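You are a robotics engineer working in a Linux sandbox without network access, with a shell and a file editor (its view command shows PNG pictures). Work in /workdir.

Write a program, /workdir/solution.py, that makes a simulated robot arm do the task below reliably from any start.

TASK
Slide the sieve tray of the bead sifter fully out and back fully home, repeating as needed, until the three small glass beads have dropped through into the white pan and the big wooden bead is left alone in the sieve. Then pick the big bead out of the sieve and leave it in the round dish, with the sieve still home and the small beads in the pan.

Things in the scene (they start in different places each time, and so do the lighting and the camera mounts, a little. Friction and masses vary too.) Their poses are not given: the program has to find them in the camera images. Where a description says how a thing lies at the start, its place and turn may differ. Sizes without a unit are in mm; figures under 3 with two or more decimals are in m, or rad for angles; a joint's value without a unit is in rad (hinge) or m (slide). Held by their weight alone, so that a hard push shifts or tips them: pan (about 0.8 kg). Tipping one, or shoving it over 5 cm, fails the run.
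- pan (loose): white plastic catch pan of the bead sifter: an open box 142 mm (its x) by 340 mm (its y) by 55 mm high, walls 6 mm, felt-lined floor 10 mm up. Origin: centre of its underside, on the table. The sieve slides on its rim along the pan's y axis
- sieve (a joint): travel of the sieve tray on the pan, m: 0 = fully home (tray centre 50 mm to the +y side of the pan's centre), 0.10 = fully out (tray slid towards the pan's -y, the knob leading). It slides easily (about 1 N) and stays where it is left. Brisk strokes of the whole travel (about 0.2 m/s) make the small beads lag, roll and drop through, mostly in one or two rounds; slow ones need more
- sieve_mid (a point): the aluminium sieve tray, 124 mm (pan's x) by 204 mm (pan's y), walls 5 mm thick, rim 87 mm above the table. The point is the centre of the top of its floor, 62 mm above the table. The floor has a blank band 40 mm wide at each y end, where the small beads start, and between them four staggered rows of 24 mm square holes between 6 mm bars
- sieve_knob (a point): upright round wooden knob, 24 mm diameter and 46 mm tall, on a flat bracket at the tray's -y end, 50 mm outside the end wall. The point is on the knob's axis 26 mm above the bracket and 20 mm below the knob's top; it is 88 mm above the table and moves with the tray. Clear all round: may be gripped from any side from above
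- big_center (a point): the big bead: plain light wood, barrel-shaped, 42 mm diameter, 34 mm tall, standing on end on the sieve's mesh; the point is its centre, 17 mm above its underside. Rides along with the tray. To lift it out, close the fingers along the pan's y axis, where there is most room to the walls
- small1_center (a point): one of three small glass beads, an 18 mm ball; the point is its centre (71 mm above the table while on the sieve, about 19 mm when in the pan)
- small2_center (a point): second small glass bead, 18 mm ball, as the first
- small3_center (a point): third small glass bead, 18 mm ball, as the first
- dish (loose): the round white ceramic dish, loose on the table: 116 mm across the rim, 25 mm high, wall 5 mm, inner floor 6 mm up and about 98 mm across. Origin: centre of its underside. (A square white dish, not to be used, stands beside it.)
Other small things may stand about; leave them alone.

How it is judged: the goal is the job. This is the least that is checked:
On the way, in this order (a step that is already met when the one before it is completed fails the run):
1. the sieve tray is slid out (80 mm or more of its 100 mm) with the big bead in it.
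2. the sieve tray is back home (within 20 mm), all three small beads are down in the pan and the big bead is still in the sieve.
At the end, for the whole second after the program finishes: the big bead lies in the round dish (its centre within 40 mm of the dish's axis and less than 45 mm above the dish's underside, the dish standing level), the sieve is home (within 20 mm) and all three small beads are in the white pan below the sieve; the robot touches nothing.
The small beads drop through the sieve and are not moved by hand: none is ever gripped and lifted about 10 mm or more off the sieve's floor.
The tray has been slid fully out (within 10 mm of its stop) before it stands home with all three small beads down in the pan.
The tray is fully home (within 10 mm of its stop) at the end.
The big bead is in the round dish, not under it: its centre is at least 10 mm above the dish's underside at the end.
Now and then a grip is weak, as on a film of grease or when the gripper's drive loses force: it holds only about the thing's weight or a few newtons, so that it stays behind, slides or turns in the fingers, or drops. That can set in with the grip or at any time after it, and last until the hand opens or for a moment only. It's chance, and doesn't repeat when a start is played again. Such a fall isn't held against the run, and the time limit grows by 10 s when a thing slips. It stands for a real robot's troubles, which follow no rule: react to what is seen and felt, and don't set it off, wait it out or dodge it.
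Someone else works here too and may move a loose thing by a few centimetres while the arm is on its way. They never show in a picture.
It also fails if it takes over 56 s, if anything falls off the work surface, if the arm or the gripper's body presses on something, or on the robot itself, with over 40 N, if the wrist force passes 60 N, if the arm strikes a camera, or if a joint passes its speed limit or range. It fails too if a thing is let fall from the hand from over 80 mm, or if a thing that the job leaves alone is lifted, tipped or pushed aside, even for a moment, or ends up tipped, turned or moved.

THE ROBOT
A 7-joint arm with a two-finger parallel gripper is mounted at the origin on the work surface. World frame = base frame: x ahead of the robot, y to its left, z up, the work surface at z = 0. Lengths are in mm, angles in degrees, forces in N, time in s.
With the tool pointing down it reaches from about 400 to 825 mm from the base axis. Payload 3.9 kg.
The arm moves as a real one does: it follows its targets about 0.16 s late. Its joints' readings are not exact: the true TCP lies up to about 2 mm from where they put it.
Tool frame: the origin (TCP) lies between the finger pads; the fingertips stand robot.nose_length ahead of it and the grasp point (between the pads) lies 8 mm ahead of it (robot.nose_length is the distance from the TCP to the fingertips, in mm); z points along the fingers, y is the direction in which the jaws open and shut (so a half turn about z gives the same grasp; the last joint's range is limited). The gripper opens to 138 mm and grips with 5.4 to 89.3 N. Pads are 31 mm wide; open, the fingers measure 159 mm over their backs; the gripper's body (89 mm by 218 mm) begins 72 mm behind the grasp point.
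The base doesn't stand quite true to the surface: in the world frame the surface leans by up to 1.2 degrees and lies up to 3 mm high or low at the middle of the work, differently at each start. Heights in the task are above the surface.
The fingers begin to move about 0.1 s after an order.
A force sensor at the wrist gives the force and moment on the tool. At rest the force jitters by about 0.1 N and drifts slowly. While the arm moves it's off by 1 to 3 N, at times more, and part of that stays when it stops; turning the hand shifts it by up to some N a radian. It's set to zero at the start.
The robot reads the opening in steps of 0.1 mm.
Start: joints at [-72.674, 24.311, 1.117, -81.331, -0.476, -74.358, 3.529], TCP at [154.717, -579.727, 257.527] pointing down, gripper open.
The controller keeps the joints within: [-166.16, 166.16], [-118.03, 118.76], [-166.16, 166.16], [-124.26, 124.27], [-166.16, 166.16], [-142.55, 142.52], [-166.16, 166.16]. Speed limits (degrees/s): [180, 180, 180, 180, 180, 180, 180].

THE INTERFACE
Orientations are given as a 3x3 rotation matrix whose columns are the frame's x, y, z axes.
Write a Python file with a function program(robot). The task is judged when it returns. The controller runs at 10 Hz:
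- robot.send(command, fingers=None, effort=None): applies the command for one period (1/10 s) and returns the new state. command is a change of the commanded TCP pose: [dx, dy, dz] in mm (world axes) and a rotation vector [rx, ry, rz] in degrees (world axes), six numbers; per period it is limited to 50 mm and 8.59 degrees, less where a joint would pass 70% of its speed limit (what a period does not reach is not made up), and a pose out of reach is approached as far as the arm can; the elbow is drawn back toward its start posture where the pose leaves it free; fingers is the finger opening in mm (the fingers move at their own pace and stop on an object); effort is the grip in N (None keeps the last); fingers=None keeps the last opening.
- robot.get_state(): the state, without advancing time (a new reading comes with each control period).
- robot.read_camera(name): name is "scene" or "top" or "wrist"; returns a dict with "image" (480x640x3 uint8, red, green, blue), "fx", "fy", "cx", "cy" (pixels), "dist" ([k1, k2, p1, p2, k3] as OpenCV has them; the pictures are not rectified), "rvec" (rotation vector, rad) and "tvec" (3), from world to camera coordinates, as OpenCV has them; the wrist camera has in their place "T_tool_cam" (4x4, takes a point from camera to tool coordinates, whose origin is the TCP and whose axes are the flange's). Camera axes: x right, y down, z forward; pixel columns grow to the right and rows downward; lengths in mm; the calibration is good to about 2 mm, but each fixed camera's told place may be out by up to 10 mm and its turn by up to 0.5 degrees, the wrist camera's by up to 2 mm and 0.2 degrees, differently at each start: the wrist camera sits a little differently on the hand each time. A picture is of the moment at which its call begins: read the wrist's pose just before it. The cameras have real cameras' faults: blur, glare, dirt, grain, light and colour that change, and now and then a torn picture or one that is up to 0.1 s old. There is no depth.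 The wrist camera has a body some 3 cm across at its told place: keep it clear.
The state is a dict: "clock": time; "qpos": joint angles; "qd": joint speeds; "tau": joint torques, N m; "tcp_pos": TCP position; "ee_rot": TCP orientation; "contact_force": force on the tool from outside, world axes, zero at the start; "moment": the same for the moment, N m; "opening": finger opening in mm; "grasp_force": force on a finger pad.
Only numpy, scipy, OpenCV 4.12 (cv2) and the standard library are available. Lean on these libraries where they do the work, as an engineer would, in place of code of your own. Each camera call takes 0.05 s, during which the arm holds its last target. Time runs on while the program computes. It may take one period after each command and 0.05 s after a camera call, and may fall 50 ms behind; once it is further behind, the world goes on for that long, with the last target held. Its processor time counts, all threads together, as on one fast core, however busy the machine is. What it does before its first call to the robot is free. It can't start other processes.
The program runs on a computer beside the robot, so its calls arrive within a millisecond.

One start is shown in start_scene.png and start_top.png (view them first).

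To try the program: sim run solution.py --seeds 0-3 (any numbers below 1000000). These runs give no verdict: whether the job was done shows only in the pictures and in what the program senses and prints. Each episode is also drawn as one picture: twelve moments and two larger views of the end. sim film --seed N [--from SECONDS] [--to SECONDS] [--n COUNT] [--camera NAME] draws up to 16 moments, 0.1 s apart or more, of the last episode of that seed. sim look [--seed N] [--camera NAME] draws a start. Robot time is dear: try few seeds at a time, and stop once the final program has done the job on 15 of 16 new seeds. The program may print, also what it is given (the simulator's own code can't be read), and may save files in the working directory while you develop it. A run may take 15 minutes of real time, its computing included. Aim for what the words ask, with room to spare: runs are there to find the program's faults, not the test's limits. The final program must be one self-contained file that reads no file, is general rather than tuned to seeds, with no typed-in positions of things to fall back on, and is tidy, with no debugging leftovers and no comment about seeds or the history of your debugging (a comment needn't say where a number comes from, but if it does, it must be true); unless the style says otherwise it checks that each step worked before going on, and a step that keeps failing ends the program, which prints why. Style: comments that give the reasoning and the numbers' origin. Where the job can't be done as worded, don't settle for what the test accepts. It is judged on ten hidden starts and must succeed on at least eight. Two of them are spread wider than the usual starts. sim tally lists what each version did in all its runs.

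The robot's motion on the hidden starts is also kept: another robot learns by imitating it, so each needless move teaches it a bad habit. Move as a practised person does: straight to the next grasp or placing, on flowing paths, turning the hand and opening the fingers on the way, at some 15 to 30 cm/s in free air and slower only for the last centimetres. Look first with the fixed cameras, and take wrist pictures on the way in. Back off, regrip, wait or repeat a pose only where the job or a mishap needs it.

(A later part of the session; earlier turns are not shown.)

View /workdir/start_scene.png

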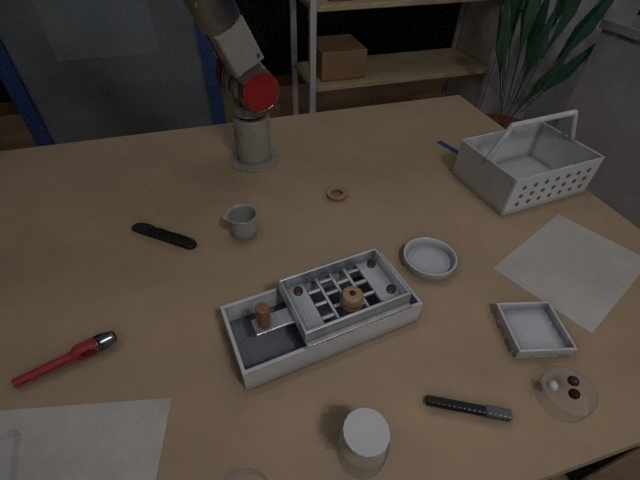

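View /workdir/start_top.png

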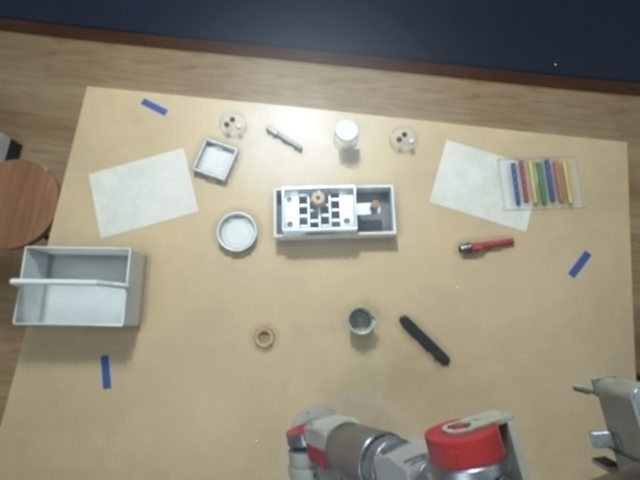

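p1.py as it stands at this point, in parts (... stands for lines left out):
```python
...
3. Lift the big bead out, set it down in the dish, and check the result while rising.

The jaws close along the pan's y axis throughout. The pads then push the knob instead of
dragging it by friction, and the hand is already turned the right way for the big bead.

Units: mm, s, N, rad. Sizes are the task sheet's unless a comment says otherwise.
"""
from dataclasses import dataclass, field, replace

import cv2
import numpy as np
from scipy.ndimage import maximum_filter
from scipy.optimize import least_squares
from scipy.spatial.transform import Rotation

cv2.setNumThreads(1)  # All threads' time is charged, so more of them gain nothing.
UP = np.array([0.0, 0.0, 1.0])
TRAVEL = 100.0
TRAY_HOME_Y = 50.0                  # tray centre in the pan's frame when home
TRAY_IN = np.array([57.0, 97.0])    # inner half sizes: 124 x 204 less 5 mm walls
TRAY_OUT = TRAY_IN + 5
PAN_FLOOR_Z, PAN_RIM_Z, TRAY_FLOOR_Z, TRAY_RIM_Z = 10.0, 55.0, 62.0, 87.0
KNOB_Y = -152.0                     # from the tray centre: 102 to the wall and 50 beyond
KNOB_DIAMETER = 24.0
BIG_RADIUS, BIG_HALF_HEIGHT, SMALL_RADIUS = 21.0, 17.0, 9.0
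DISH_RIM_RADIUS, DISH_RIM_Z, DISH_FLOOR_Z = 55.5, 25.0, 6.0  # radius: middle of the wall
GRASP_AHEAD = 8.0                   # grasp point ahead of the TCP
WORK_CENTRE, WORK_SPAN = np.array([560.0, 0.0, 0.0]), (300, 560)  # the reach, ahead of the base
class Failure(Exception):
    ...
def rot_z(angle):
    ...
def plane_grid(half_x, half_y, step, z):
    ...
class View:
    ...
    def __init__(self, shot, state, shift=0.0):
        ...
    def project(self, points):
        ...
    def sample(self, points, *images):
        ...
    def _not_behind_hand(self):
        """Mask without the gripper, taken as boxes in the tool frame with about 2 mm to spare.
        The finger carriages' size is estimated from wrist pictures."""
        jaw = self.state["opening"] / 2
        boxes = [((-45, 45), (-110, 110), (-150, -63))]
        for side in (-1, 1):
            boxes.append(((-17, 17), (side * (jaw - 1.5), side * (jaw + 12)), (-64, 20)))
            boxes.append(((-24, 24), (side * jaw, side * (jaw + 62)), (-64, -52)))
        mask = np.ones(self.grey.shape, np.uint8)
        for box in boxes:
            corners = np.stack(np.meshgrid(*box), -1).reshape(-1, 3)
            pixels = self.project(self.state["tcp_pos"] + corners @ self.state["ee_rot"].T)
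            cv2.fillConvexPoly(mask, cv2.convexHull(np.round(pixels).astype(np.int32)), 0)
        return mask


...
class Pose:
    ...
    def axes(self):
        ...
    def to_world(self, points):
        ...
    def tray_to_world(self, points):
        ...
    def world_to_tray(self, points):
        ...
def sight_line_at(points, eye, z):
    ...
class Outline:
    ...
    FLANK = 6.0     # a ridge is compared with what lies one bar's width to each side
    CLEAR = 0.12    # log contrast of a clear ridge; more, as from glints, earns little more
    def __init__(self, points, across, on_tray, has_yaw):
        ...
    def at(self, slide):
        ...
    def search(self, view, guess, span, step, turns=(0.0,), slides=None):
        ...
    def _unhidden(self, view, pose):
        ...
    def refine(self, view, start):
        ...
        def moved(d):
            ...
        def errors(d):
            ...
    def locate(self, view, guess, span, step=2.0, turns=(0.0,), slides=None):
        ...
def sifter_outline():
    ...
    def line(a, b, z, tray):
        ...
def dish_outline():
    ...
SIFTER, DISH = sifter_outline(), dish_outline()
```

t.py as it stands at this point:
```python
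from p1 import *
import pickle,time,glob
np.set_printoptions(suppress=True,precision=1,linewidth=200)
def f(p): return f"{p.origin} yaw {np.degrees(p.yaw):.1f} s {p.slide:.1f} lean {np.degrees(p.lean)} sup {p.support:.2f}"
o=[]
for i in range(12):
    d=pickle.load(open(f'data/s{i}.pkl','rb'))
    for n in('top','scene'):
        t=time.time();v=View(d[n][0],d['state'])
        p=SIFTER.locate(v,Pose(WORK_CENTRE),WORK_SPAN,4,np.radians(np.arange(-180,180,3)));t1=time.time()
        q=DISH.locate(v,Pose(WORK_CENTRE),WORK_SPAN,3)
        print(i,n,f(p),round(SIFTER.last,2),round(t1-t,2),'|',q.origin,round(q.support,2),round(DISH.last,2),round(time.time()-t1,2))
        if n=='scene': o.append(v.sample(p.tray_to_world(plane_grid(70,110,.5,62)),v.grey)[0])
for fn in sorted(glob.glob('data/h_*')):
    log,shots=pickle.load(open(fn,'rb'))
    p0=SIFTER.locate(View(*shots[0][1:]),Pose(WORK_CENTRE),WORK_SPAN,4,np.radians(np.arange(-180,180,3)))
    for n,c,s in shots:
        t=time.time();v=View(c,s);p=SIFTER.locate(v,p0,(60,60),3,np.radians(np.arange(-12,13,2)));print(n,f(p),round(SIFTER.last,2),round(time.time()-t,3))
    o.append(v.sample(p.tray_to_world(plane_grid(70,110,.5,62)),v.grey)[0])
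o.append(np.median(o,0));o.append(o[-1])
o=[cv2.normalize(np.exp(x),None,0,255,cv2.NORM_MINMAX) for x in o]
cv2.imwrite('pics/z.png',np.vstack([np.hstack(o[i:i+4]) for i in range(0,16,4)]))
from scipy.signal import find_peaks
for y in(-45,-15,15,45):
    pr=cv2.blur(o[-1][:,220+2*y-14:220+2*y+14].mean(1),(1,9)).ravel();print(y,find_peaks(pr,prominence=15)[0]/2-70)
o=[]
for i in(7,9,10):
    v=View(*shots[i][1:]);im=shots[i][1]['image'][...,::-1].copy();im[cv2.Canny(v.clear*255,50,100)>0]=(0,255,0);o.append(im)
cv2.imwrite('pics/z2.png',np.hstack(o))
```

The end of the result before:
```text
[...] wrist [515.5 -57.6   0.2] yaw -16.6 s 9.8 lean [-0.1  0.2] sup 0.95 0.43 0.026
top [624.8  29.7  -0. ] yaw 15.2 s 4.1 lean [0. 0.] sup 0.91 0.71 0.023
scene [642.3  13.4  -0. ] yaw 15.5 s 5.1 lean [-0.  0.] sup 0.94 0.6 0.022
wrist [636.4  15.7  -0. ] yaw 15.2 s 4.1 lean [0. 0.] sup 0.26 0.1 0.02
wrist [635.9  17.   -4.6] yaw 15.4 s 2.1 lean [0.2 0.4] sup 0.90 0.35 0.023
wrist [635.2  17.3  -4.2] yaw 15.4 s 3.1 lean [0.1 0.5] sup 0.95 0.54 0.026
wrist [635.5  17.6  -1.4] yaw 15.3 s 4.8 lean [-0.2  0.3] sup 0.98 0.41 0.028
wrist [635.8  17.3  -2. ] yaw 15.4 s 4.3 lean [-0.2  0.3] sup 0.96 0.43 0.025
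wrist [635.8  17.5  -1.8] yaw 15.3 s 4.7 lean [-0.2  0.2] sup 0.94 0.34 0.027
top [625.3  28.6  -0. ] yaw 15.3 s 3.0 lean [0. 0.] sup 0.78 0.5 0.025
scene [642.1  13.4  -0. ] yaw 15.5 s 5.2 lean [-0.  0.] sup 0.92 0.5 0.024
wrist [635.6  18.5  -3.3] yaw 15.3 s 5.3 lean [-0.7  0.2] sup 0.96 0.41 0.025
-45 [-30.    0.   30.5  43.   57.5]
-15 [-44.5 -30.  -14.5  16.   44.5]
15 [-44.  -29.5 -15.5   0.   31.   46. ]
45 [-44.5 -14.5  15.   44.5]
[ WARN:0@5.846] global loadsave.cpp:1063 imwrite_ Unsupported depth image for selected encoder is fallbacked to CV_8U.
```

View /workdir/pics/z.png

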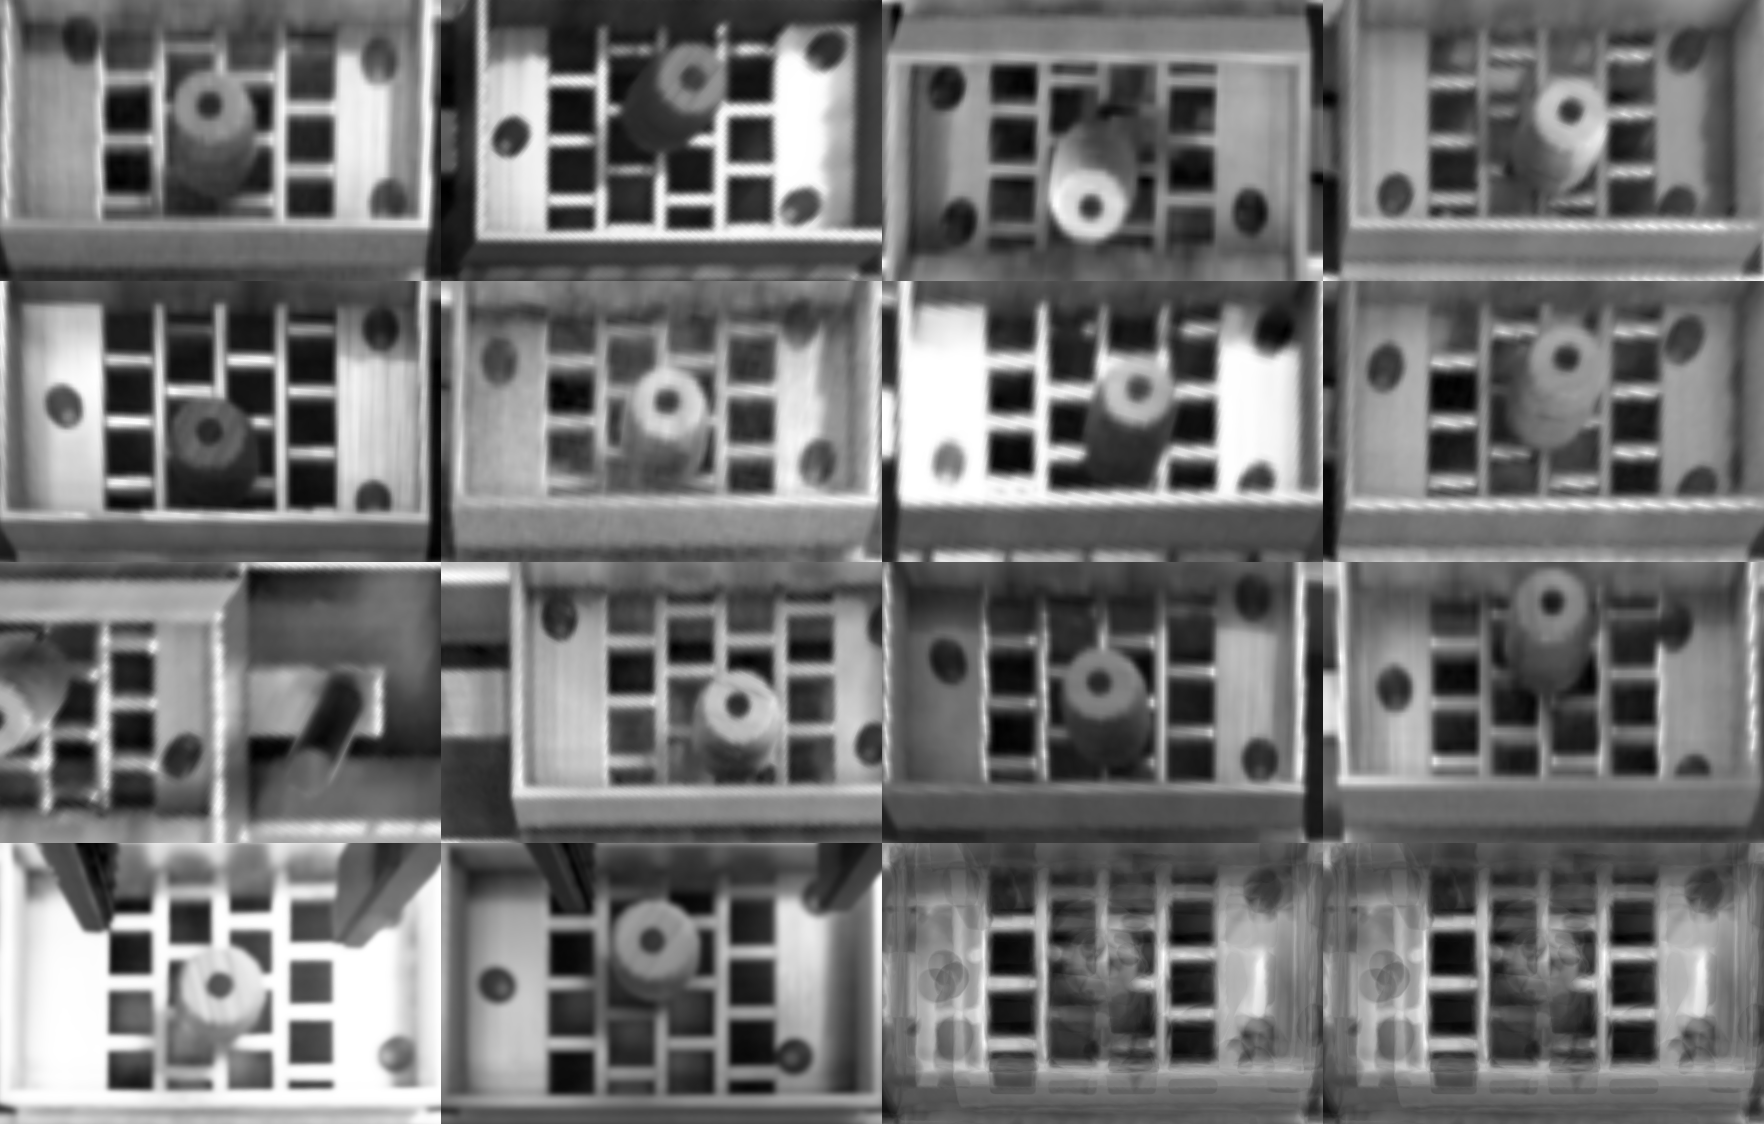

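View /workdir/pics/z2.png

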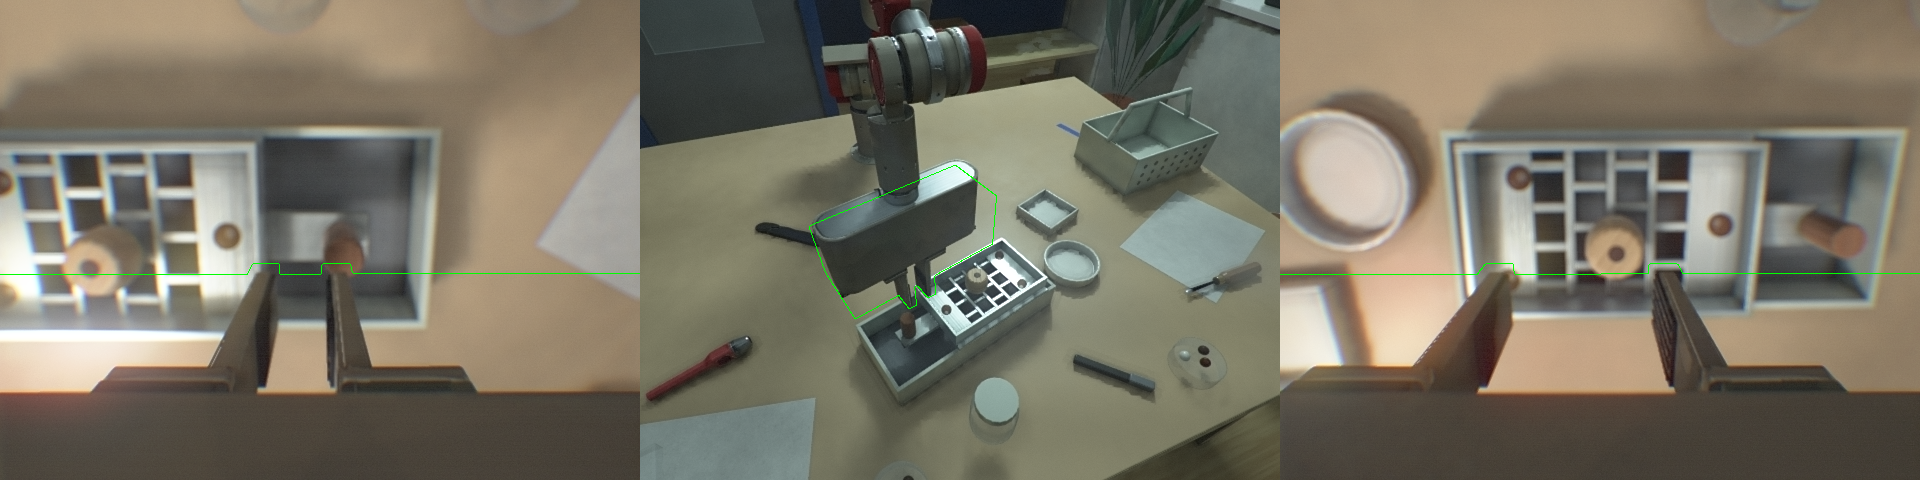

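```bash
cd /workdir; python3 - <<'E'
s=open('p1.py').read()
s=s.replace('''    #CROSS
''','''    # The short bars have a 30 mm pitch. Which rows are offset was read from the pictures.
    for rows, bars in (((-45, 15), (-30, 0, 30)), ((-15, 45), (-45, -15, 15, 45))):
        for y, x in product(rows, bars):
            line((x, y - 10), (x, y + 10), TRAY_FLOOR_Z, True)
''').replace("field, replace\n","field, replace\nfrom itertools import product\n")
s=s.replace('''taken as boxes in the tool frame with about 2 mm to spare.
        The finger carriages' size is estimated from wrist pictures."""''','''taken as boxes in the tool frame (body, fingers, finger
        carriages) that were sized to cover its outline in the pictures."""''')
s=s.replace("((-45, 45), (-110, 110), (-150, -63))","((-32, 32), (-110, 110), (-165, -88))").replace("((-17, 17), (side","((-15.5, 15.5), (side").replace("((-24, 24), (side * jaw, side * (jaw + 62)), (-64, -52))","((-17, 17), (side * jaw, side * (jaw + 45)), (-88, -61))")
open('p1.py','w').write(s)
E
sed -i 's/SIFTER.locate(v,Pose(WORK_CENTRE)/SIFTER.locate(v,Pose(WORK_CENTRE,slide=4)/' t.py; OPENBLAS_NUM_THREADS=1 python3 t.py
```

View /workdir/pics/z2.png

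```text
0 top [522. -57.   0.] yaw -17.1 s 9.0 lean [ 0. -0.] sup 0.93 0.61 0.19 | [591.3 419.9  -0. ] 1.0 0.44 0.02
0 scene [503.7 -57.5   0. ] yaw -16.2 s 7.2 lean [0. 0.] sup 0.61 0.42 0.18 | [565.8 430.5   0. ] 0.77 0.43 0.02
1 top [624.8  29.6  -0. ] yaw 15.3 s 4.1 lean [0. 0.] sup 0.87 0.6 0.17 | [581.5 296.3  -0. ] 0.94 0.66 0.02
1 scene [642.2  13.4  -0. ] yaw 15.5 s 5.1 lean [-0. -0.] sup 0.91 0.55 0.17 | [597.9 277.7  -0. ] 1.0 0.69 0.02
2 top [571.9   2.    0. ] yaw -14.4 s 6.4 lean [ 0. -0.] sup 0.82 0.49 0.17 | [481.7 265.2  -0. ] 1.0 0.63 0.01
2 scene [562.8   7.9  -0. ] yaw -13.3 s 7.6 lean [-0. -0.] sup 0.69 0.38 0.17 | [467.9 269.6  -0. ] 0.98 0.71 0.01
3 top [569.6 -13.3   0. ] yaw 2.9 s 0.6 lean [ 0. -0.] sup 0.89 0.49 0.18 | [501.5 392.6  -0. ] 0.98 0.5 0.01
3 scene [572.8  -5.2  -0. ] yaw 3.0 s 2.6 lean [ 0. -0.] sup 0.58 0.51 0.18 | [504.  394.4  -0. ] 0.44 0.51 0.01
4 top [ 633.2 -124.3   -0. ] yaw -14.7 s 5.5 lean [0. 0.] sup 0.87 0.61 0.17 | [567.4 219.3  -0. ] 0.98 0.66 0.01
4 scene [ 629.9 -129.1    0.1] yaw -14.4 s 4.7 lean [-0.  0.] sup 0.68 0.51 0.18 | [559.7 220.6   0. ] 1.0 0.63 0.01
5 top [501.4 -64.6  -0. ] yaw -8.1 s 1.5 lean [0. 0.] sup 0.80 0.57 0.18 | [616.4 292.5  -0. ] 0.98 0.56 0.01
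5 scene [506.6 -69.    0. ] yaw -6.7 s 1.1 lean [0. 0.] sup 0.87 0.53 0.17 | [613.5 293.4  -0. ] 1.0 0.63 0.01
6 top [446.2  14.3   0. ] yaw -4.2 s 9.9 lean [-0.  0.] sup 0.91 0.49 0.18 | [678.3 208.2  -0. ] 1.0 0.65 0.01
6 scene [447.2  17.3   0. ] yaw -3.9 s 9.8 lean [0. 0.] sup 0.88 0.38 0.18 | [682.7 212.2   0. ] 1.0 0.79 0.02
7 top [561.3  71.1   0. ] yaw -9.5 s 3.8 lean [ 0. -0.] sup 0.95 0.58 0.19 | [609.2 382.3   0. ] 1.0 0.52 0.01
7 scene [550.9  78.1   0. ] yaw -9.1 s 2.3 lean [0. 0.] sup 0.82 0.5 0.18 | [596.5 395.6   0. ] 0.94 0.65 0.01
8 top [592.4 107.9   0. ] yaw 9.7 s 8.4 lean [ 0. -0.] sup 0.89 0.61 0.19 | [542.8 390.2  -0. ] 0.98 0.78 0.02
8 scene [605.9 111.3  -0. ] yaw 8.8 s 11.7 lean [-0. -0.] sup 0.62 0.44 0.2 | [556.6 386.7  -0. ] 0.58 0.6 0.01
9 top [ 649.8 -175.1    0. ] yaw 9.4 s 7.0 lean [-0. -0.] sup 0.95 0.43 0.18 | [495.9 295.5  -0. ] 1.0 0.59 0.02
9 scene [ 636.7 -174.8   -0. ] yaw 9.4 s 7.3 lean [-0.  0.] sup 0.86 0.53 0.18 | [480.2 295.6  -0. ] 1.0 0.7 0.01
10 top [ 537.7 -167.5   -0. ] yaw -12.4 s 6.0 lean [0. 0.] sup 0.91 0.62 0.17 | [577.8 359.2  -0. ] 1.0 0.64 0.01
10 scene [ 542.1 -162.1   -0. ] yaw -12.0 s 5.1 lean [0. 0.] sup 0.90 0.52 0.17 | [577.9 369.7   0. ] 1.0 0.71 0.01
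11 top [508.   42.9  -0. ] yaw -16.0 s 2.0 lean [-0. -0.] sup 0.92 0.57 0.17 | [543.4 370.9  -0. ] 0.94 0.55 0.01
11 scene [517.6  35.6  -0. ] yaw -16.5 s 2.8 lean [-0. -0.] sup 0.87 0.47 0.18 | [554.5 361.4  -0. ] 0.58 0.68 0.01
top [522.  -57.1   0. ] yaw -17.1 s 9.0 lean [ 0. -0.] sup 0.93 0.77 0.02
scene [503.7 -57.5   0.1] yaw -16.3 s 7.4 lean [0. 0.] sup 0.61 0.63 0.021
wrist [515.3 -57.2  -4. ] yaw -16.6 s 5.7 lean [0.2 0.1] sup 0.60 0.19 0.021
wrist [514.8 -56.2  -2.6] yaw -16.6 s 6.6 lean [1.4 0. ] sup 0.96 0.37 0.022
wrist [515.  -57.6  -0.7] yaw -16.8 s 7.1 lean [ 1.5 -0.2] sup 0.85 0.5 0.021
wrist [515.2 -57.2  -0.3] yaw -16.8 s 8.3 lean [ 1.3 -0.2] sup 0.86 0.52 0.021
wrist [515.1 -57.9  -0.1] yaw -16.7 s 8.0 lean [ 1.  -0.1] sup 0.86 0.53 0.021
wrist [515.7 -57.9   2.2] yaw -16.8 s 9.2 lean [ 1.3 -0.6] sup 0.86 0.47 0.022
top [521.9 -56.9   0. ] yaw -17.1 s 9.2 lean [ 0. -0.] sup 0.81 0.56 0.02
scene [504.2 -56.5   0. ] yaw -16.2 s 8.6 lean [0. 0.] sup 0.64 0.6 0.021
wrist [515.5 -57.8   0.3] yaw -16.6 s 9.1 lean [ 0.4 -0.1] sup 0.95 0.62 0.021
top [624.8  29.6  -0. ] yaw 15.3 s 4.0 lean [0. 0.] sup 0.87 0.71 0.019
scene [642.3  13.4  -0. ] yaw 15.5 s 5.1 lean [-0.  0.] sup 0.91 0.63 0.019
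wrist [636.3  15.7  -0. ] yaw 15.3 s 4.1 lean [0. 0.] sup 0.22 0.08 0.018
wrist [635.2  17.2  -5.8] yaw 15.5 s 1.6 lean [0.2 0.9] sup 0.93 0.36 0.019
wrist [635.3  17.2  -4.3] yaw 15.4 s 2.9 lean [0.1 0.5] sup 0.95 0.6 0.019
wrist [635.5  17.   -3.9] yaw 15.4 s 3.0 lean [0.  0.5] sup 0.95 0.61 0.019
wrist [635.8  17.1  -3.2] yaw 15.4 s 3.5 lean [-0.1  0.3] sup 0.94 0.63 0.019
wrist [635.7  17.   -3.5] yaw 15.3 s 3.2 lean [0.  0.4] sup 0.91 0.54 0.02
top [625.1  28.7  -0. ] yaw 15.3 s 3.2 lean [0. 0.] sup 0.73 0.52 0.02
scene [642.2  13.4  -0. ] yaw 15.5 s 5.2 lean [-0.  0.] sup 0.91 0.6 0.02
wrist [635.4  18.1  -2.8] yaw 15.4 s 4.4 lean [-0.4  0.5] sup 0.94 0.61 0.022
-45 [-30.    0.   30.   43.5]
-15 [-44.5 -15.   16.   45. ]
15 [-30.   0.  30.  46.]
45 [-45.  -15.   15.   44.5]
[ WARN:0@5.785] global loadsave.cpp:1063 imwrite_ Unsupported depth image for selected encoder is fallbacked to CV_8U.
```

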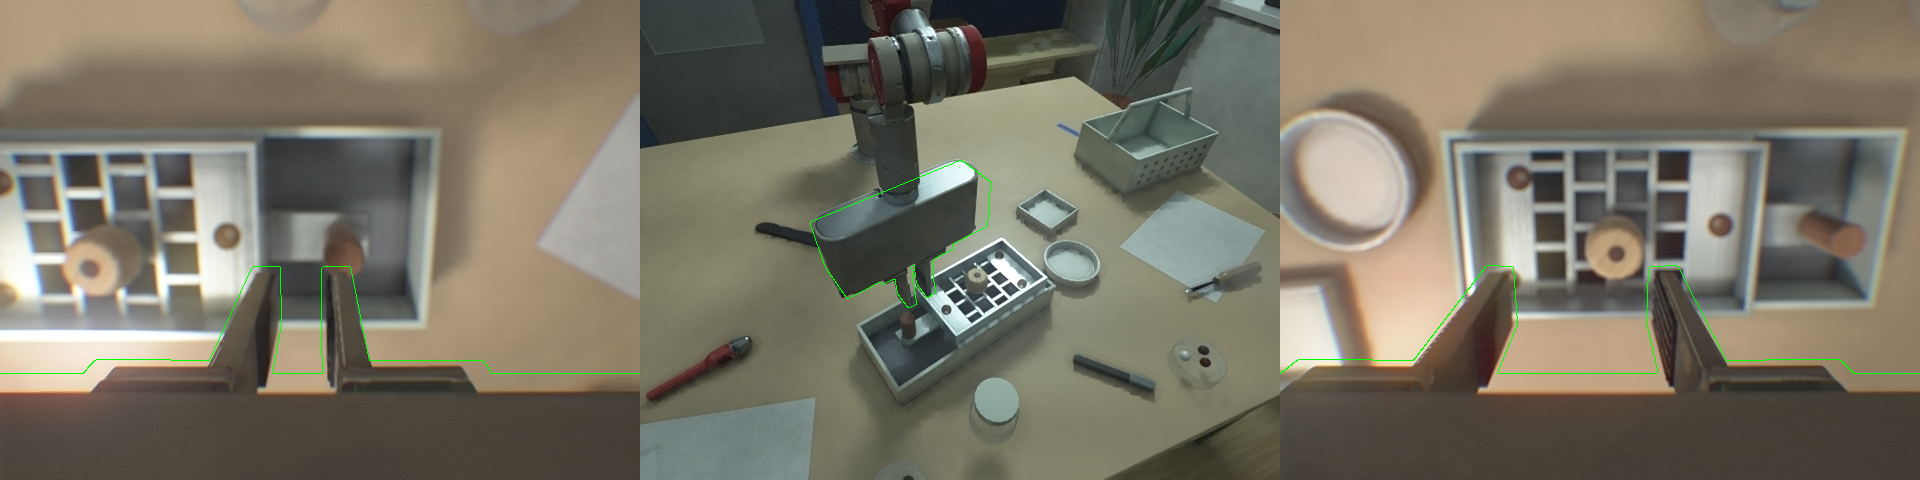

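```bash
cd /workdir; cat > p2.py <<'E'


# ---------------------------------------------------------------- beads

def barrel_points():
    angles = np.linspace(0, 2 * np.pi, 24, endpoint=False)
    ring = np.stack([np.cos(angles), np.sin(angles), 0 * angles], 1)
    return np.vstack([r * ring + z * UP for r, z in ((17, -17), (20, -8), (21, 0), (20, 8), (17, 17))])


BARREL = barrel_points()


def silhouette(body, sight, step, half):
    flat = body[:, :2] - np.outer(body[:, 2], sight[:2] / sight[2])
    n = round(half / step)
    mask = np.zeros((2 * n + 1, 2 * n + 1), np.uint8)
    return cv2.fillConvexPoly(mask, cv2.convexHull(np.round(flat[:, ::-1] / step + n).astype(np.int32)), 1)


def disc(radius):
    return cv2.getStructuringElement(cv2.MORPH_ELLIPSE, (2 * round(radius) + 1,) * 2)


def masked_mean(image, seen, kernel):
    kernel = kernel.astype(np.float32) / kernel.sum()
    share = cv2.filter2D(seen.astype(np.float32), -1, kernel, borderType=cv2.BORDER_CONSTANT)
    total = cv2.filter2D((image * seen).astype(np.float32), -1, kernel, borderType=cv2.BORDER_CONSTANT)
    return total / np.maximum(share, 1e-3), share


def big_bead_in_tray(view, pose):
    z = TRAY_FLOOR_Z + BIG_HALF_HEIGHT
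    grid = plane_grid(75, 115, 1.0, z)
    eye = pose.world_to_tray(view.eye)
    warm, seen = view.sample(pose.tray_to_world(grid), view.warm)
    seen &= (np.abs(sight_line_at(grid, eye, TRAY_RIM_Z)) < TRAY_OUT).all(-1)
    if seen.sum() < 2000:
        return None
    wood = np.tanh((warm - np.percentile(warm[seen], 40) - 0.2) / 0.12) * seen
    spot = np.array([0, 0, z])
    for _ in range(2):
        inner = silhouette(BARREL, eye - spot, 1.0, 45)
        ring = cv2.dilate(inner, disc(5)) - inner
        score = cv2.filter2D(wood.astype(np.float32), -1, inner / inner.sum() - 0.5 * ring / ring.sum(), borderType=cv2.BORDER_CONSTANT)
        score[(np.abs(grid[..., :2]) > TRAY_IN - 15).any(-1)] = -9
        spot = grid[np.unravel_index(score.argmax(), score.shape)]
    print('  big', view.on_wrist, spot, score.max()) #DBG
    return spot if score.max() > 0.6 else None
E
cat > p3.py <<'E'


# ---------------------------------------------------------------- motion

def arch(start, goal, top, rise=0.0, drop=0.0):
    """A path that goes straight up by `rise`, curves over toward the height `top` and comes
    straight down by `drop`."""
    a, b = start + rise * UP, goal + drop * UP
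    leave = [*a[:2], max(top, a[2])] if rise else (a + [*b[:2], top]) / 2
    controls = np.array([a, leave, [*b[:2], max(top, b[2])], b])
    return np.vstack([start, BPoly(controls[:, None], [0, 1])(np.linspace(0, 1, 60)), goal])


class Arm:
    """Keeps the tool pointing down and leads it along paths."""

    PERIOD = 0.1
    CRUISE, SPEED_UP, SLOW_DOWN = 280.0, 700.0, 300.0   # mm/s, mm/s^2, mm/s^2
    LAGS = np.array([0.07, 0.11, 0.16, 0.28])           # the arm's 0.16 s lag, spread out

    def __init__(self, robot):
        self.robot = robot
        state = robot.get_state()
        self.target = state["tcp_pos"].copy()
        self.yaw = np.arctan2(state["ee_rot"][1, 0], state["ee_rot"][0, 0])
        self.trim = np.zeros(3)
        self.past = deque([(state["clock"], *self.target)], maxlen=12)

    @property
    def state(self):
        return self.robot.get_state()

    @property
    def position(self):
        return self.state["tcp_pos"]

    def step(self, target=None, yaw=None, fingers=None, effort=None, gain=0.0):
        """One control period. The arm settles up to 5 mm beside its target, so a share `gain`
        of the miss is added to the command. It is zero in contact, where it would wind up."""
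        target = self.target if target is None else target
        yaw = self.yaw if yaw is None else yaw
        state = self.state
        times, *tracks = np.array(self.past).T
        due = [np.interp(state["clock"] - self.LAGS, times, track).mean() for track in tracks]
        trim = np.clip(self.trim + gain * (due - state["tcp_pos"]), -18, 18)
        shift = target - self.target + trim - self.trim
        self.past.append((state["clock"], *self.target))
        state = self.robot.send([*shift, 0, 0, np.degrees(yaw - self.yaw)], fingers, effort)
        self.past.append((state["clock"], *target))
        self.target, self.yaw, self.trim = target, yaw, trim
        return state

    def travel(self, aim, top, rise=0.0, drop=0.0, fingers=None, creep=0.0):
        """Follow an arch to aim(), a (position, yaw) that may change on the way. Yields the
        distance left after each period. The last `creep` mm are taken at touching speed."""
        start, start_yaw = self.target, self.yaw
        goal = aim()[0]
        done, speed, last_clock = 0.0, 0.0, self.state["clock"]
        while done < 1:
            wanted, yaw = aim()
            news = np.linalg.norm(wanted - goal)
            goal = goal + (wanted - goal) * min(1, 8 / max(news, 1e-6))  # swerve gently
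            path = arch(start, goal, top, rise, drop)
            run = np.r_[0, np.cumsum(np.linalg.norm(np.diff(path, axis=0), axis=1))]
            left = (1 - done) * run[-1]
            # Making up for a picture's 0.05 s keeps the pace even.
            dt = self.PERIOD + min(self.state["clock"] - last_clock, 0.05)
            braking = np.sqrt(2 * self.SLOW_DOWN * max(left - creep - speed * dt / 2, 0))
            speed = min(self.CRUISE, speed + self.SPEED_UP * dt, max(braking, 30))
            if news > 12 and left < drop + 30:
                speed = 0.0  # the goal has jumped: get over it before going further down
            done = min(1.0, done + speed * dt / run[-1])
            point = np.array([np.interp(done * run[-1], run, track) for track in path.T])
            turn = start_yaw + (yaw - start_yaw) * np.sin(min(1, done / 0.85) * np.pi / 2) - self.yaw
            last_clock = self.step(point, self.yaw + np.clip(turn, -0.12, 0.12), fingers, gain=0.2)["clock"]
            yield (1 - done) * run[-1]

    def settle(self, tolerance=2.0):
        """Let the lagging arm arrive."""
        for _ in range(6):
            if np.linalg.norm(self.position - self.target) < tolerance:
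                break
            self.step(gain=0.3)

    def close(self, effort):
        """Shut the fingers until they stop, and return the opening."""
        opening = self.step(fingers=0, effort=effort)["opening"]
        for _ in range(10):
            before, state = opening, self.step()
            opening = state["opening"]
            if opening < 5 or (state["grasp_force"] > effort / 2 and before - opening < 3):
                break
        return opening

    def release(self, opening):
        for _ in range(8):
            if self.step(fingers=opening)["opening"] > opening - 8:
                break
E
cat > p4.py <<'E'


class Job:
    def __init__(self, robot):
        self.robot=robot; self.arm=Arm(robot)
    def look(self,name):
        s=self.robot.get_state(); return View(self.robot.read_camera(name),s)
    def run(self):
        arm=self.arm
        top=self.look('top')
        pose=SIFTER.locate(top,Pose(WORK_CENTRE,slide=4),WORK_SPAN,4,np.radians(np.arange(-180,180,3)))
        dish=DISH.locate(top,Pose(WORK_CENTRE),WORK_SPAN,3); p0=pose
        aim=lambda:(pose.tray_to_world([0,KNOB_Y,100]),pose.yaw)
        for k,left in enumerate(arm.travel(aim,230,drop=35,fingers=56)):
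            if left<280 and k%2:
                p=SIFTER.locate(self.look('wrist'),pose,(60,60),3,np.radians(np.arange(-12,13,2)));print(round(left),F(p))
                if p.support>.6: pose=p
        dish.origin[:2]+=(pose.origin-p0.origin)[:2]
        arm.settle(4); print('open',arm.close(25))
        def see(s):
            nonlocal pose
            v=self.look('wrist');pose=SIFTER.locate(v,replace(pose,slide=s),(12,12),2,slides=s+np.arange(-12,13,3));print(F(pose),pose.world_to_tray(arm.position));return v
        see(pose.slide)
        for r in range(1):
            for goal in(99,0):
                a=arm.target; d=-pose.axes[:,1]*(goal-pose.slide)
                d+=pose.axes[:,1]*(pose.axes[:,1]@(arm.position-a))
                for k in range(1,7): arm.step(a+d*(1-np.cos(k*np.pi/6))/2)
                arm.step();arm.step()
                v=see(goal)
            self.look('scene');self.look('top')
        big=big_bead_in_tray(v,pose)
        if big is None: big=np.array([0,0,79.])
        arm.release(56)
        aim=lambda:(pose.tray_to_world(big+10*UP),arm.yaw)
        for k,left in enumerate(arm.travel(aim,180,30,35,fingers=70)):
            if left<180 and k%2:
                v=see(pose.slide);b=big_bead_in_tray(v,pose)
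                if b is not None: big=b
        arm.settle();print('open',arm.close(20))
        for k,left in enumerate(arm.travel(lambda:(dish.origin+33*UP,arm.yaw),175,30,30)):
            if left<220 and k%2:
                p=DISH.locate(self.look('wrist'),dish,(60,60));print('dish',round(left),F(p))
                if p.support>.6: dish=p
        arm.step();arm.step();arm.release(60)
        a=arm.target
        for _ in arm.travel(lambda:(a+90*UP,arm.yaw),0): pass
        arm.step();self.look('wrist');self.look('scene');self.look('top')

def program(robot):
    Job(robot).run()
E
cat > rec.py <<'E'

import pickle as _pk, time as _tm
np.set_printoptions(suppress=True,precision=1,linewidth=200)
def F(p): return f"{p.origin} yaw {np.degrees(p.yaw):.1f} s {p.slide:.1f} lean {np.degrees(p.lean)} sup {p.support:.2f}"
_program=program
class _Rec:
    def __init__(s,r): s.r=r; s.log=[]; s.shots=[]; s.nose_length=r.nose_length
    def get_state(s): return s.r.get_state()
    def send(s,c,fingers=None,effort=None):
        st=s.r.send(c,fingers,effort); s.log.append((np.array(c),fingers,st)); return st
    def read_camera(s,n):
        st=s.r.get_state(); c=s.r.read_camera(n); s.shots.append((n,c,st)); return c
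def program(robot):
    r=_Rec(robot)
    try: _program(r)
    finally:
        n='data/r_%d.pkl'%_tm.time_ns(); _pk.dump((r.log,r.shots),open(n,'wb')); print('REC',n)
E
cat > go.sh <<'E'
#!/bin/bash
cd /workdir
cat p1.py p2.py p3.py p4.py | grep -v '#DBG' > solution.py
cat p1.py p2.py p3.py p4.py rec.py $2 > dev.py
sim run dev.py --seeds $1 > out.txt
awk '/^seed [0-9]+:/{s=$2+0} /REC/{system("mv "$2" data/run"s".pkl")}' out.txt
cat out.txt >> all_out.txt; grep -v REC out.txt
E
chmod +x go.sh
sed -i 's/^from dataclasses/from collections import deque\nfrom dataclasses/; s/^from scipy.ndimage.*/from scipy.interpolate import BPoly/' p1.py; time ./go.sh 0-3
```

```text
seed 0: ran (13.42 s, 0.22 s of it while the program computed)
  peaks (forces smoothed over 0.04 s; joint_speed as a share of its limit): {'wrist_N': 12.63, 'joint_speed': 0.28}
  printed:
    249 [515.3 -57.6  -4.2] yaw -16.7 s 9.0 lean [0.1 0.1] sup 0.46
    179 [515.  -58.   -4.1] yaw -16.8 s 6.3 lean [0.2 0. ] sup 0.75
    110 [514.6 -57.9  -1.7] yaw -16.7 s 6.6 lean [1.4 0.1] sup 0.94
    55 [515.  -57.3   0.1] yaw -16.7 s 8.2 lean [ 1.6 -0. ] sup 0.85
    20 [515.2 -58.7   1.6] yaw -16.7 s 7.9 lean [ 1.5 -0.2] sup 0.89
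    3 [514.6 -58.7   1.4] yaw -16.5 s 7.9 lean [1.3 0.1] sup 0.88
    open 23.459999999999997
    [514.8 -58.7   2. ] yaw -16.5 s 13.1 lean [ 1.4 -0. ] sup 0.80 [  -1.9 -149.2   97.4]
    [513.2 -61.9   3.2] yaw -16.4 s 99.9 lean [ 1.6 -0. ] sup 0.66 [  -2.5 -149.    97.8]
    [515.2 -61.8   2.2] yaw -16.7 s 4.3 lean [ 1.5 -0.2] sup 0.80 [  -1.5 -149.1   97.3]
      big True [10.  1. 79.] 0.41330993
    [515.1 -61.9   1.8] yaw -16.8 s 3.7 lean [ 1.5 -0.3] sup 0.89 [  -4.3 -142.5  139.5]
      big True [10. -2. 79.] 0.5936775
    [515.  -62.4   0.7] yaw -16.8 s 2.8 lean [ 1.5 -0.3] sup 0.88 [ -2.8 -92.7 163.3]
      big True [10.  0. 79.] 0.44092336
    [515.  -62.    0.2] yaw -16.8 s 3.4 lean [ 1.  -0.1] sup 0.85 [ -0.2 -24.7 156.7]
      big True [11. -2. 79.] 0.5994537
    [514.7 -60.8   0. ] yaw -16.7 s 4.2 lean [1.1 0.3] sup 0.85 [  5.3   3.4 127.7]
      big True [10. -4. 79.] 0.87175614
    [514.  -61.    0.6] yaw -16.7 s 3.7 lean [1.3 1. ] sup 0.80 [ 7.2  0.3 98.8]
      big True [ 9. -4. 79.] 0.84575623
    open 41.4
    dish 200 [578.6 420.7   0. ] yaw -0.0 s -0.0 lean [0. 0.] sup 0.65
    dish 131 [578.6 420.1   0. ] yaw -0.0 s -0.0 lean [0. 0.] sup 0.76
    dish 70 [578.7 418.1   0. ] yaw -0.0 s -0.0 lean [0. 0.] sup 0.80
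    dish 29 [577.6 417.7   0.1] yaw -0.0 s -0.0 lean [0. 0.] sup 0.88
    dish 6 [577.6 416.2   0.1] yaw -0.0 s -0.0 lean [0. 0.] sup 0.96
    dish 0 [577.7 416.2   0.1] yaw -0.0 s -0.0 lean [0. 0.] sup 0.88
seed 1: ran (13.89 s, 0.19 s of it while the program computed)
  peaks (forces smoothed over 0.04 s; joint_speed as a share of its limit): {'wrist_N': 18.32, 'joint_speed': 0.23}
  printed:
    257 [635.   16.1  -0.3] yaw 15.9 s 4.3 lean [ 0.  -0.1] sup 0.27
    187 [635.8  16.4  -4.2] yaw 15.6 s 2.5 lean [0.  0.2] sup 0.66
    117 [635.2  16.8  -5. ] yaw 15.4 s 2.3 lean [0.3 0.6] sup 0.93
    61 [634.8  17.3  -4.4] yaw 15.3 s 2.9 lean [0.1 1. ] sup 0.91
    23 [635.2  17.   -3.4] yaw 15.4 s 3.1 lean [-0.  1.] sup 0.87
    4 [635.1  17.   -3.8] yaw 15.6 s 2.9 lean [-0.1  0.9] sup 0.86
    open 23.459999999999997
    [634.1  22.8  -2.9] yaw 15.7 s 0.7 lean [-0.1  0.7] sup 0.88 [   3.9 -152.    98.7]
    [634.4  20.5  -3.3] yaw 14.7 s 94.2 lean [-0.1  0.8] sup 0.64 [   3.8 -152.4   98.9]
    [635.3  22.8  -2.6] yaw 15.0 s 0.7 lean [-0.1  0.7] sup 0.88 [   3.8 -151.8   98.2]
      big True [-15.   3.  79.] 0.30491382
    [633.6  25.4  -3.3] yaw 14.8 s 0.1 lean [-0.1  0.8] sup 0.92 [   6.  -111.8  169.9]
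      big True [-13.   1.  79.] 0.49569932
    [633.5  25.9  -2.9] yaw 14.9 s 0.7 lean [-0.3  0.8] sup 0.97 [  6.2 -36.8 165.8]
      big True [-13.  -2.  79.] 0.5701716
    [633.5  26.   -3.3] yaw 14.8 s 0.5 lean [-0.3  0.8] sup 0.92 [  1.4  -3.5 141.6]
      big True [-15.  -3.  79.] 1.0165343
    [633.5  25.3  -3.8] yaw 14.7 s -0.2 lean [-0.2  0.7] sup 0.90 [ -8.9  -5.  119.2]
      big True [-15.  -3.  79.] 1.0281409
    [632.9  28.4  -4.3] yaw 14.8 s 2.6 lean [0.2 0.6] sup 0.91 [-16.4  -7.2  97.3]
      big True [-15.  -3.  79.] 1.0047666
    open 41.4
    dish 215 [593.7 283.8  -0. ] yaw 0.0 s 0.0 lean [-0.  0.] sup 0.91
    dish 145 [593.3 284.   -0. ] yaw 0.0 s -0.0 lean [-0. -0.] sup 1.00
    dish 81 [592.3 284.1  -0.1] yaw 0.0 s -0.0 lean [-0. -0.] sup 0.79
    dish 36 [591.7 285.3  -0.1] yaw 0.0 s -0.0 lean [-0. -0.] sup 0.81
    dish 9 [591.6 285.9  -0.1] yaw 0.0 s -0.0 lean [-0. -0.] sup 0.92
    dish 0 [591.4 285.8  -0.1] yaw 0.0 s -0.0 lean [-0. -0.] sup 0.89
seed 2: ran (13.03 s, 0.23 s of it while the program computed)
  peaks (forces smoothed over 0.04 s; joint_speed as a share of its limit): {'wrist_N': 19.31, 'joint_speed': 0.25}; upsets: ['dish was moved 19 mm at 9.0 s']
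  printed:
    273 [562.4  -0.7  -4.5] yaw -14.1 s 6.3 lean [ 0.1 -0. ] sup 0.40
    203 [562.3  -0.6  -3.8] yaw -14.0 s 5.9 lean [ 0.2 -0.2] sup 0.59
    133 [562.6   0.   -2.9] yaw -14.3 s 5.9 lean [0.8 0. ] sup 0.96
    71 [562.4   0.8  -3.4] yaw -14.2 s 5.9 lean [ 0.7 -0.1] sup 0.90
    30 [562.4   1.   -3. ] yaw -14.1 s 6.3 lean [ 0.6 -0.2] sup 0.89
    7 [561.9   0.6  -3.5] yaw -13.9 s 5.4 lean [ 0.5 -0.1] sup 0.88
    0 [561.7   0.4  -4.1] yaw -13.8 s 4.8 lean [ 0.6 -0.2] sup 0.77
    open 23.459999999999997
    [562.4   0.7  -3. ] yaw -14.1 s 7.8 lean [ 0.6 -0.4] sup 0.88 [  -0.5 -150.7   98.4]
    [559.3  -7.9  -3.4] yaw -14.0 s 93.9 lean [ 0.7 -0.4] sup 0.68 [  -0.7 -150.4   98.7]
    [561.7  -1.7  -3.1] yaw -14.1 s -0.4 lean [ 0.8 -0.5] sup 0.93 [  -0.1 -151.    98.7]
      big True [-10.  11.  79.] 0.21062925
    [561.8  -1.6  -2.6] yaw -14.2 s 0.6 lean [ 0.6 -0.3] sup 0.88 [   0.6 -119.9  164.3]
      big True [-7.  9. 79.] 0.6366254
    [561.4  -1.5  -3.1] yaw -14.2 s 0.1 lean [ 0.5 -0.1] sup 0.94 [ -2.1 -40.2 166.9]
      big True [-6.  7. 79.] 0.69250095
    [561.5  -0.7  -2.5] yaw -14.2 s 1.2 lean [0.3 0. ] sup 0.90 [ -1.6   2.7 142.2]
      big True [-7.  5. 79.] 1.0813731
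    [560.5  -3.1  -2.9] yaw -14.1 s -1.7 lean [0.4 0.1] sup 0.86 [ -6.2   9.5 107.5]
      big True [-7.  4. 79.] 1.0577589
    [561.2  -0.1  -2.7] yaw -14.1 s 1.5 lean [0.4 0.1] sup 0.84 [-7.7  4.9 90.9]
      big True [-7.  4. 79.] 1.045139
    open 41.538
    dish 172 [487.8 252.9   0. ] yaw -0.0 s -0.0 lean [0. 0.] sup 1.00
    dish 99 [487.5 252.9   0. ] yaw -0.0 s -0.0 lean [0. 0.] sup 0.72
    dish 48 [487.  253.7   0. ] yaw -0.0 s -0.0 lean [0. 0.] sup 0.78
    dish 16 [487.  254.1  -0. ] yaw -0.0 s -0.0 lean [ 0. -0.] sup 0.90
    dish 2 [486.6 254.   -0. ] yaw 0.0 s -0.0 lean [ 0. -0.] sup 1.00
seed 3: ran (13.53 s, 0.23 s of it while the program computed)
  peaks (forces smoothed over 0.04 s; joint_speed as a share of its limit): {'wrist_N': 18.56, 'joint_speed': 0.27}; upsets: ['dish was moved 25 mm at 9.0 s']
  printed:
    226 [569.5  -9.9   0. ] yaw 2.8 s 1.6 lean [-0. -0.] sup 0.38
    156 [570.1  -9.5  -1.1] yaw 2.8 s 1.0 lean [-0.2 -0.2] sup 0.71
    90 [569.8  -8.7  -3.2] yaw 2.6 s 0.0 lean [ 0.  -0.2] sup 0.94
    42 [570.8  -7.9  -2.4] yaw 2.4 s 0.9 lean [ 0.2 -1.1] sup 0.90
    12 [570.8  -7.8  -1.9] yaw 2.5 s 1.1 lean [ 0.2 -1.2] sup 0.86
    1 [570.5  -8.2  -2.4] yaw 2.7 s 0.5 lean [ 0.3 -1.1] sup 0.82
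    open 23.459999999999997
    [570.5  -8.2  -2.7] yaw 2.6 s -0.8 lean [ 0.5 -1.1] sup 0.89 [   0.2 -151.4   99.9]
    [570.6 -15.4  -2.5] yaw 2.2 s 92.9 lean [ 0.6 -1.1] sup 0.68 [  -0.3 -151.2  100.2]
    [571.1  -9.2  -2.9] yaw 2.1 s 5.1 lean [ 0.7 -1.1] sup 0.91 [   0.6 -151.   100.2]
      big True [ 9.  4. 79.] 0.40670693
    [571.6  -8.8  -1.8] yaw 2.0 s 6.4 lean [ 0.2 -1.4] sup 0.89 [   1.1 -109.6  164.1]
      big True [10.  4. 79.] 0.98527855
    [571.5  -8.7  -0.6] yaw 2.0 s 5.5 lean [ 0.8 -1.3] sup 0.85 [ 10.2 -38.3 165.6]
      big True [11.  1. 79.] 0.9598716
    [571.3  -9.   -0.9] yaw 2.1 s 4.2 lean [ 1.1 -1.3] sup 0.82 [ 15.2  -0.1 136.4]
      big True [11.  1. 79.] 1.1971966
    [571.1 -10.2  -0.8] yaw 1.9 s 1.5 lean [ 2.3 -1. ] sup 0.80 [ 11.7   3.4 102.6]
      big True [10.  0. 79.] 1.2016891
    [570.6 -10.4  -1.2] yaw 1.8 s 0.9 lean [ 2.7 -0.8] sup 0.78 [10.  -0.1 90.2]
      big True [10.  1. 79.] 1.1894505
    open 41.4
    dish 185 [489.3 419.1  -0. ] yaw 0.0 s -0.0 lean [-0. -0.] sup 0.94
    dish 120 [488.6 418.8  -0. ] yaw 0.0 s -0.0 lean [-0. -0.] sup 0.84
    dish 64 [487.7 418.9  -0. ] yaw 0.0 s -0.0 lean [-0. -0.] sup 0.80
    dish 25 [487.5 419.3  -0.1] yaw 0.0 s -0.0 lean [-0. -0.] sup 0.75
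    dish 5 [487.3 420.2  -0.1] yaw 0.0 s -0.0 lean [-0. -0.] sup 0.96
    dish 0 [487.3 419.5  -0.1] yaw 0.0 s -0.0 lean [-0. -0.] sup 0.96
seed 0 drawn, picture: /workdir/pics/film_18_0.png
seed 1 drawn, picture: /workdir/pics/film_18_1.png
seed 2 drawn, picture: /workdir/pics/film_18_2.png
seed 3 drawn, picture: /workdir/pics/film_18_3.png
4 run

real	0m34.706s
user	0m0.055s
sys	0m0.011s
```

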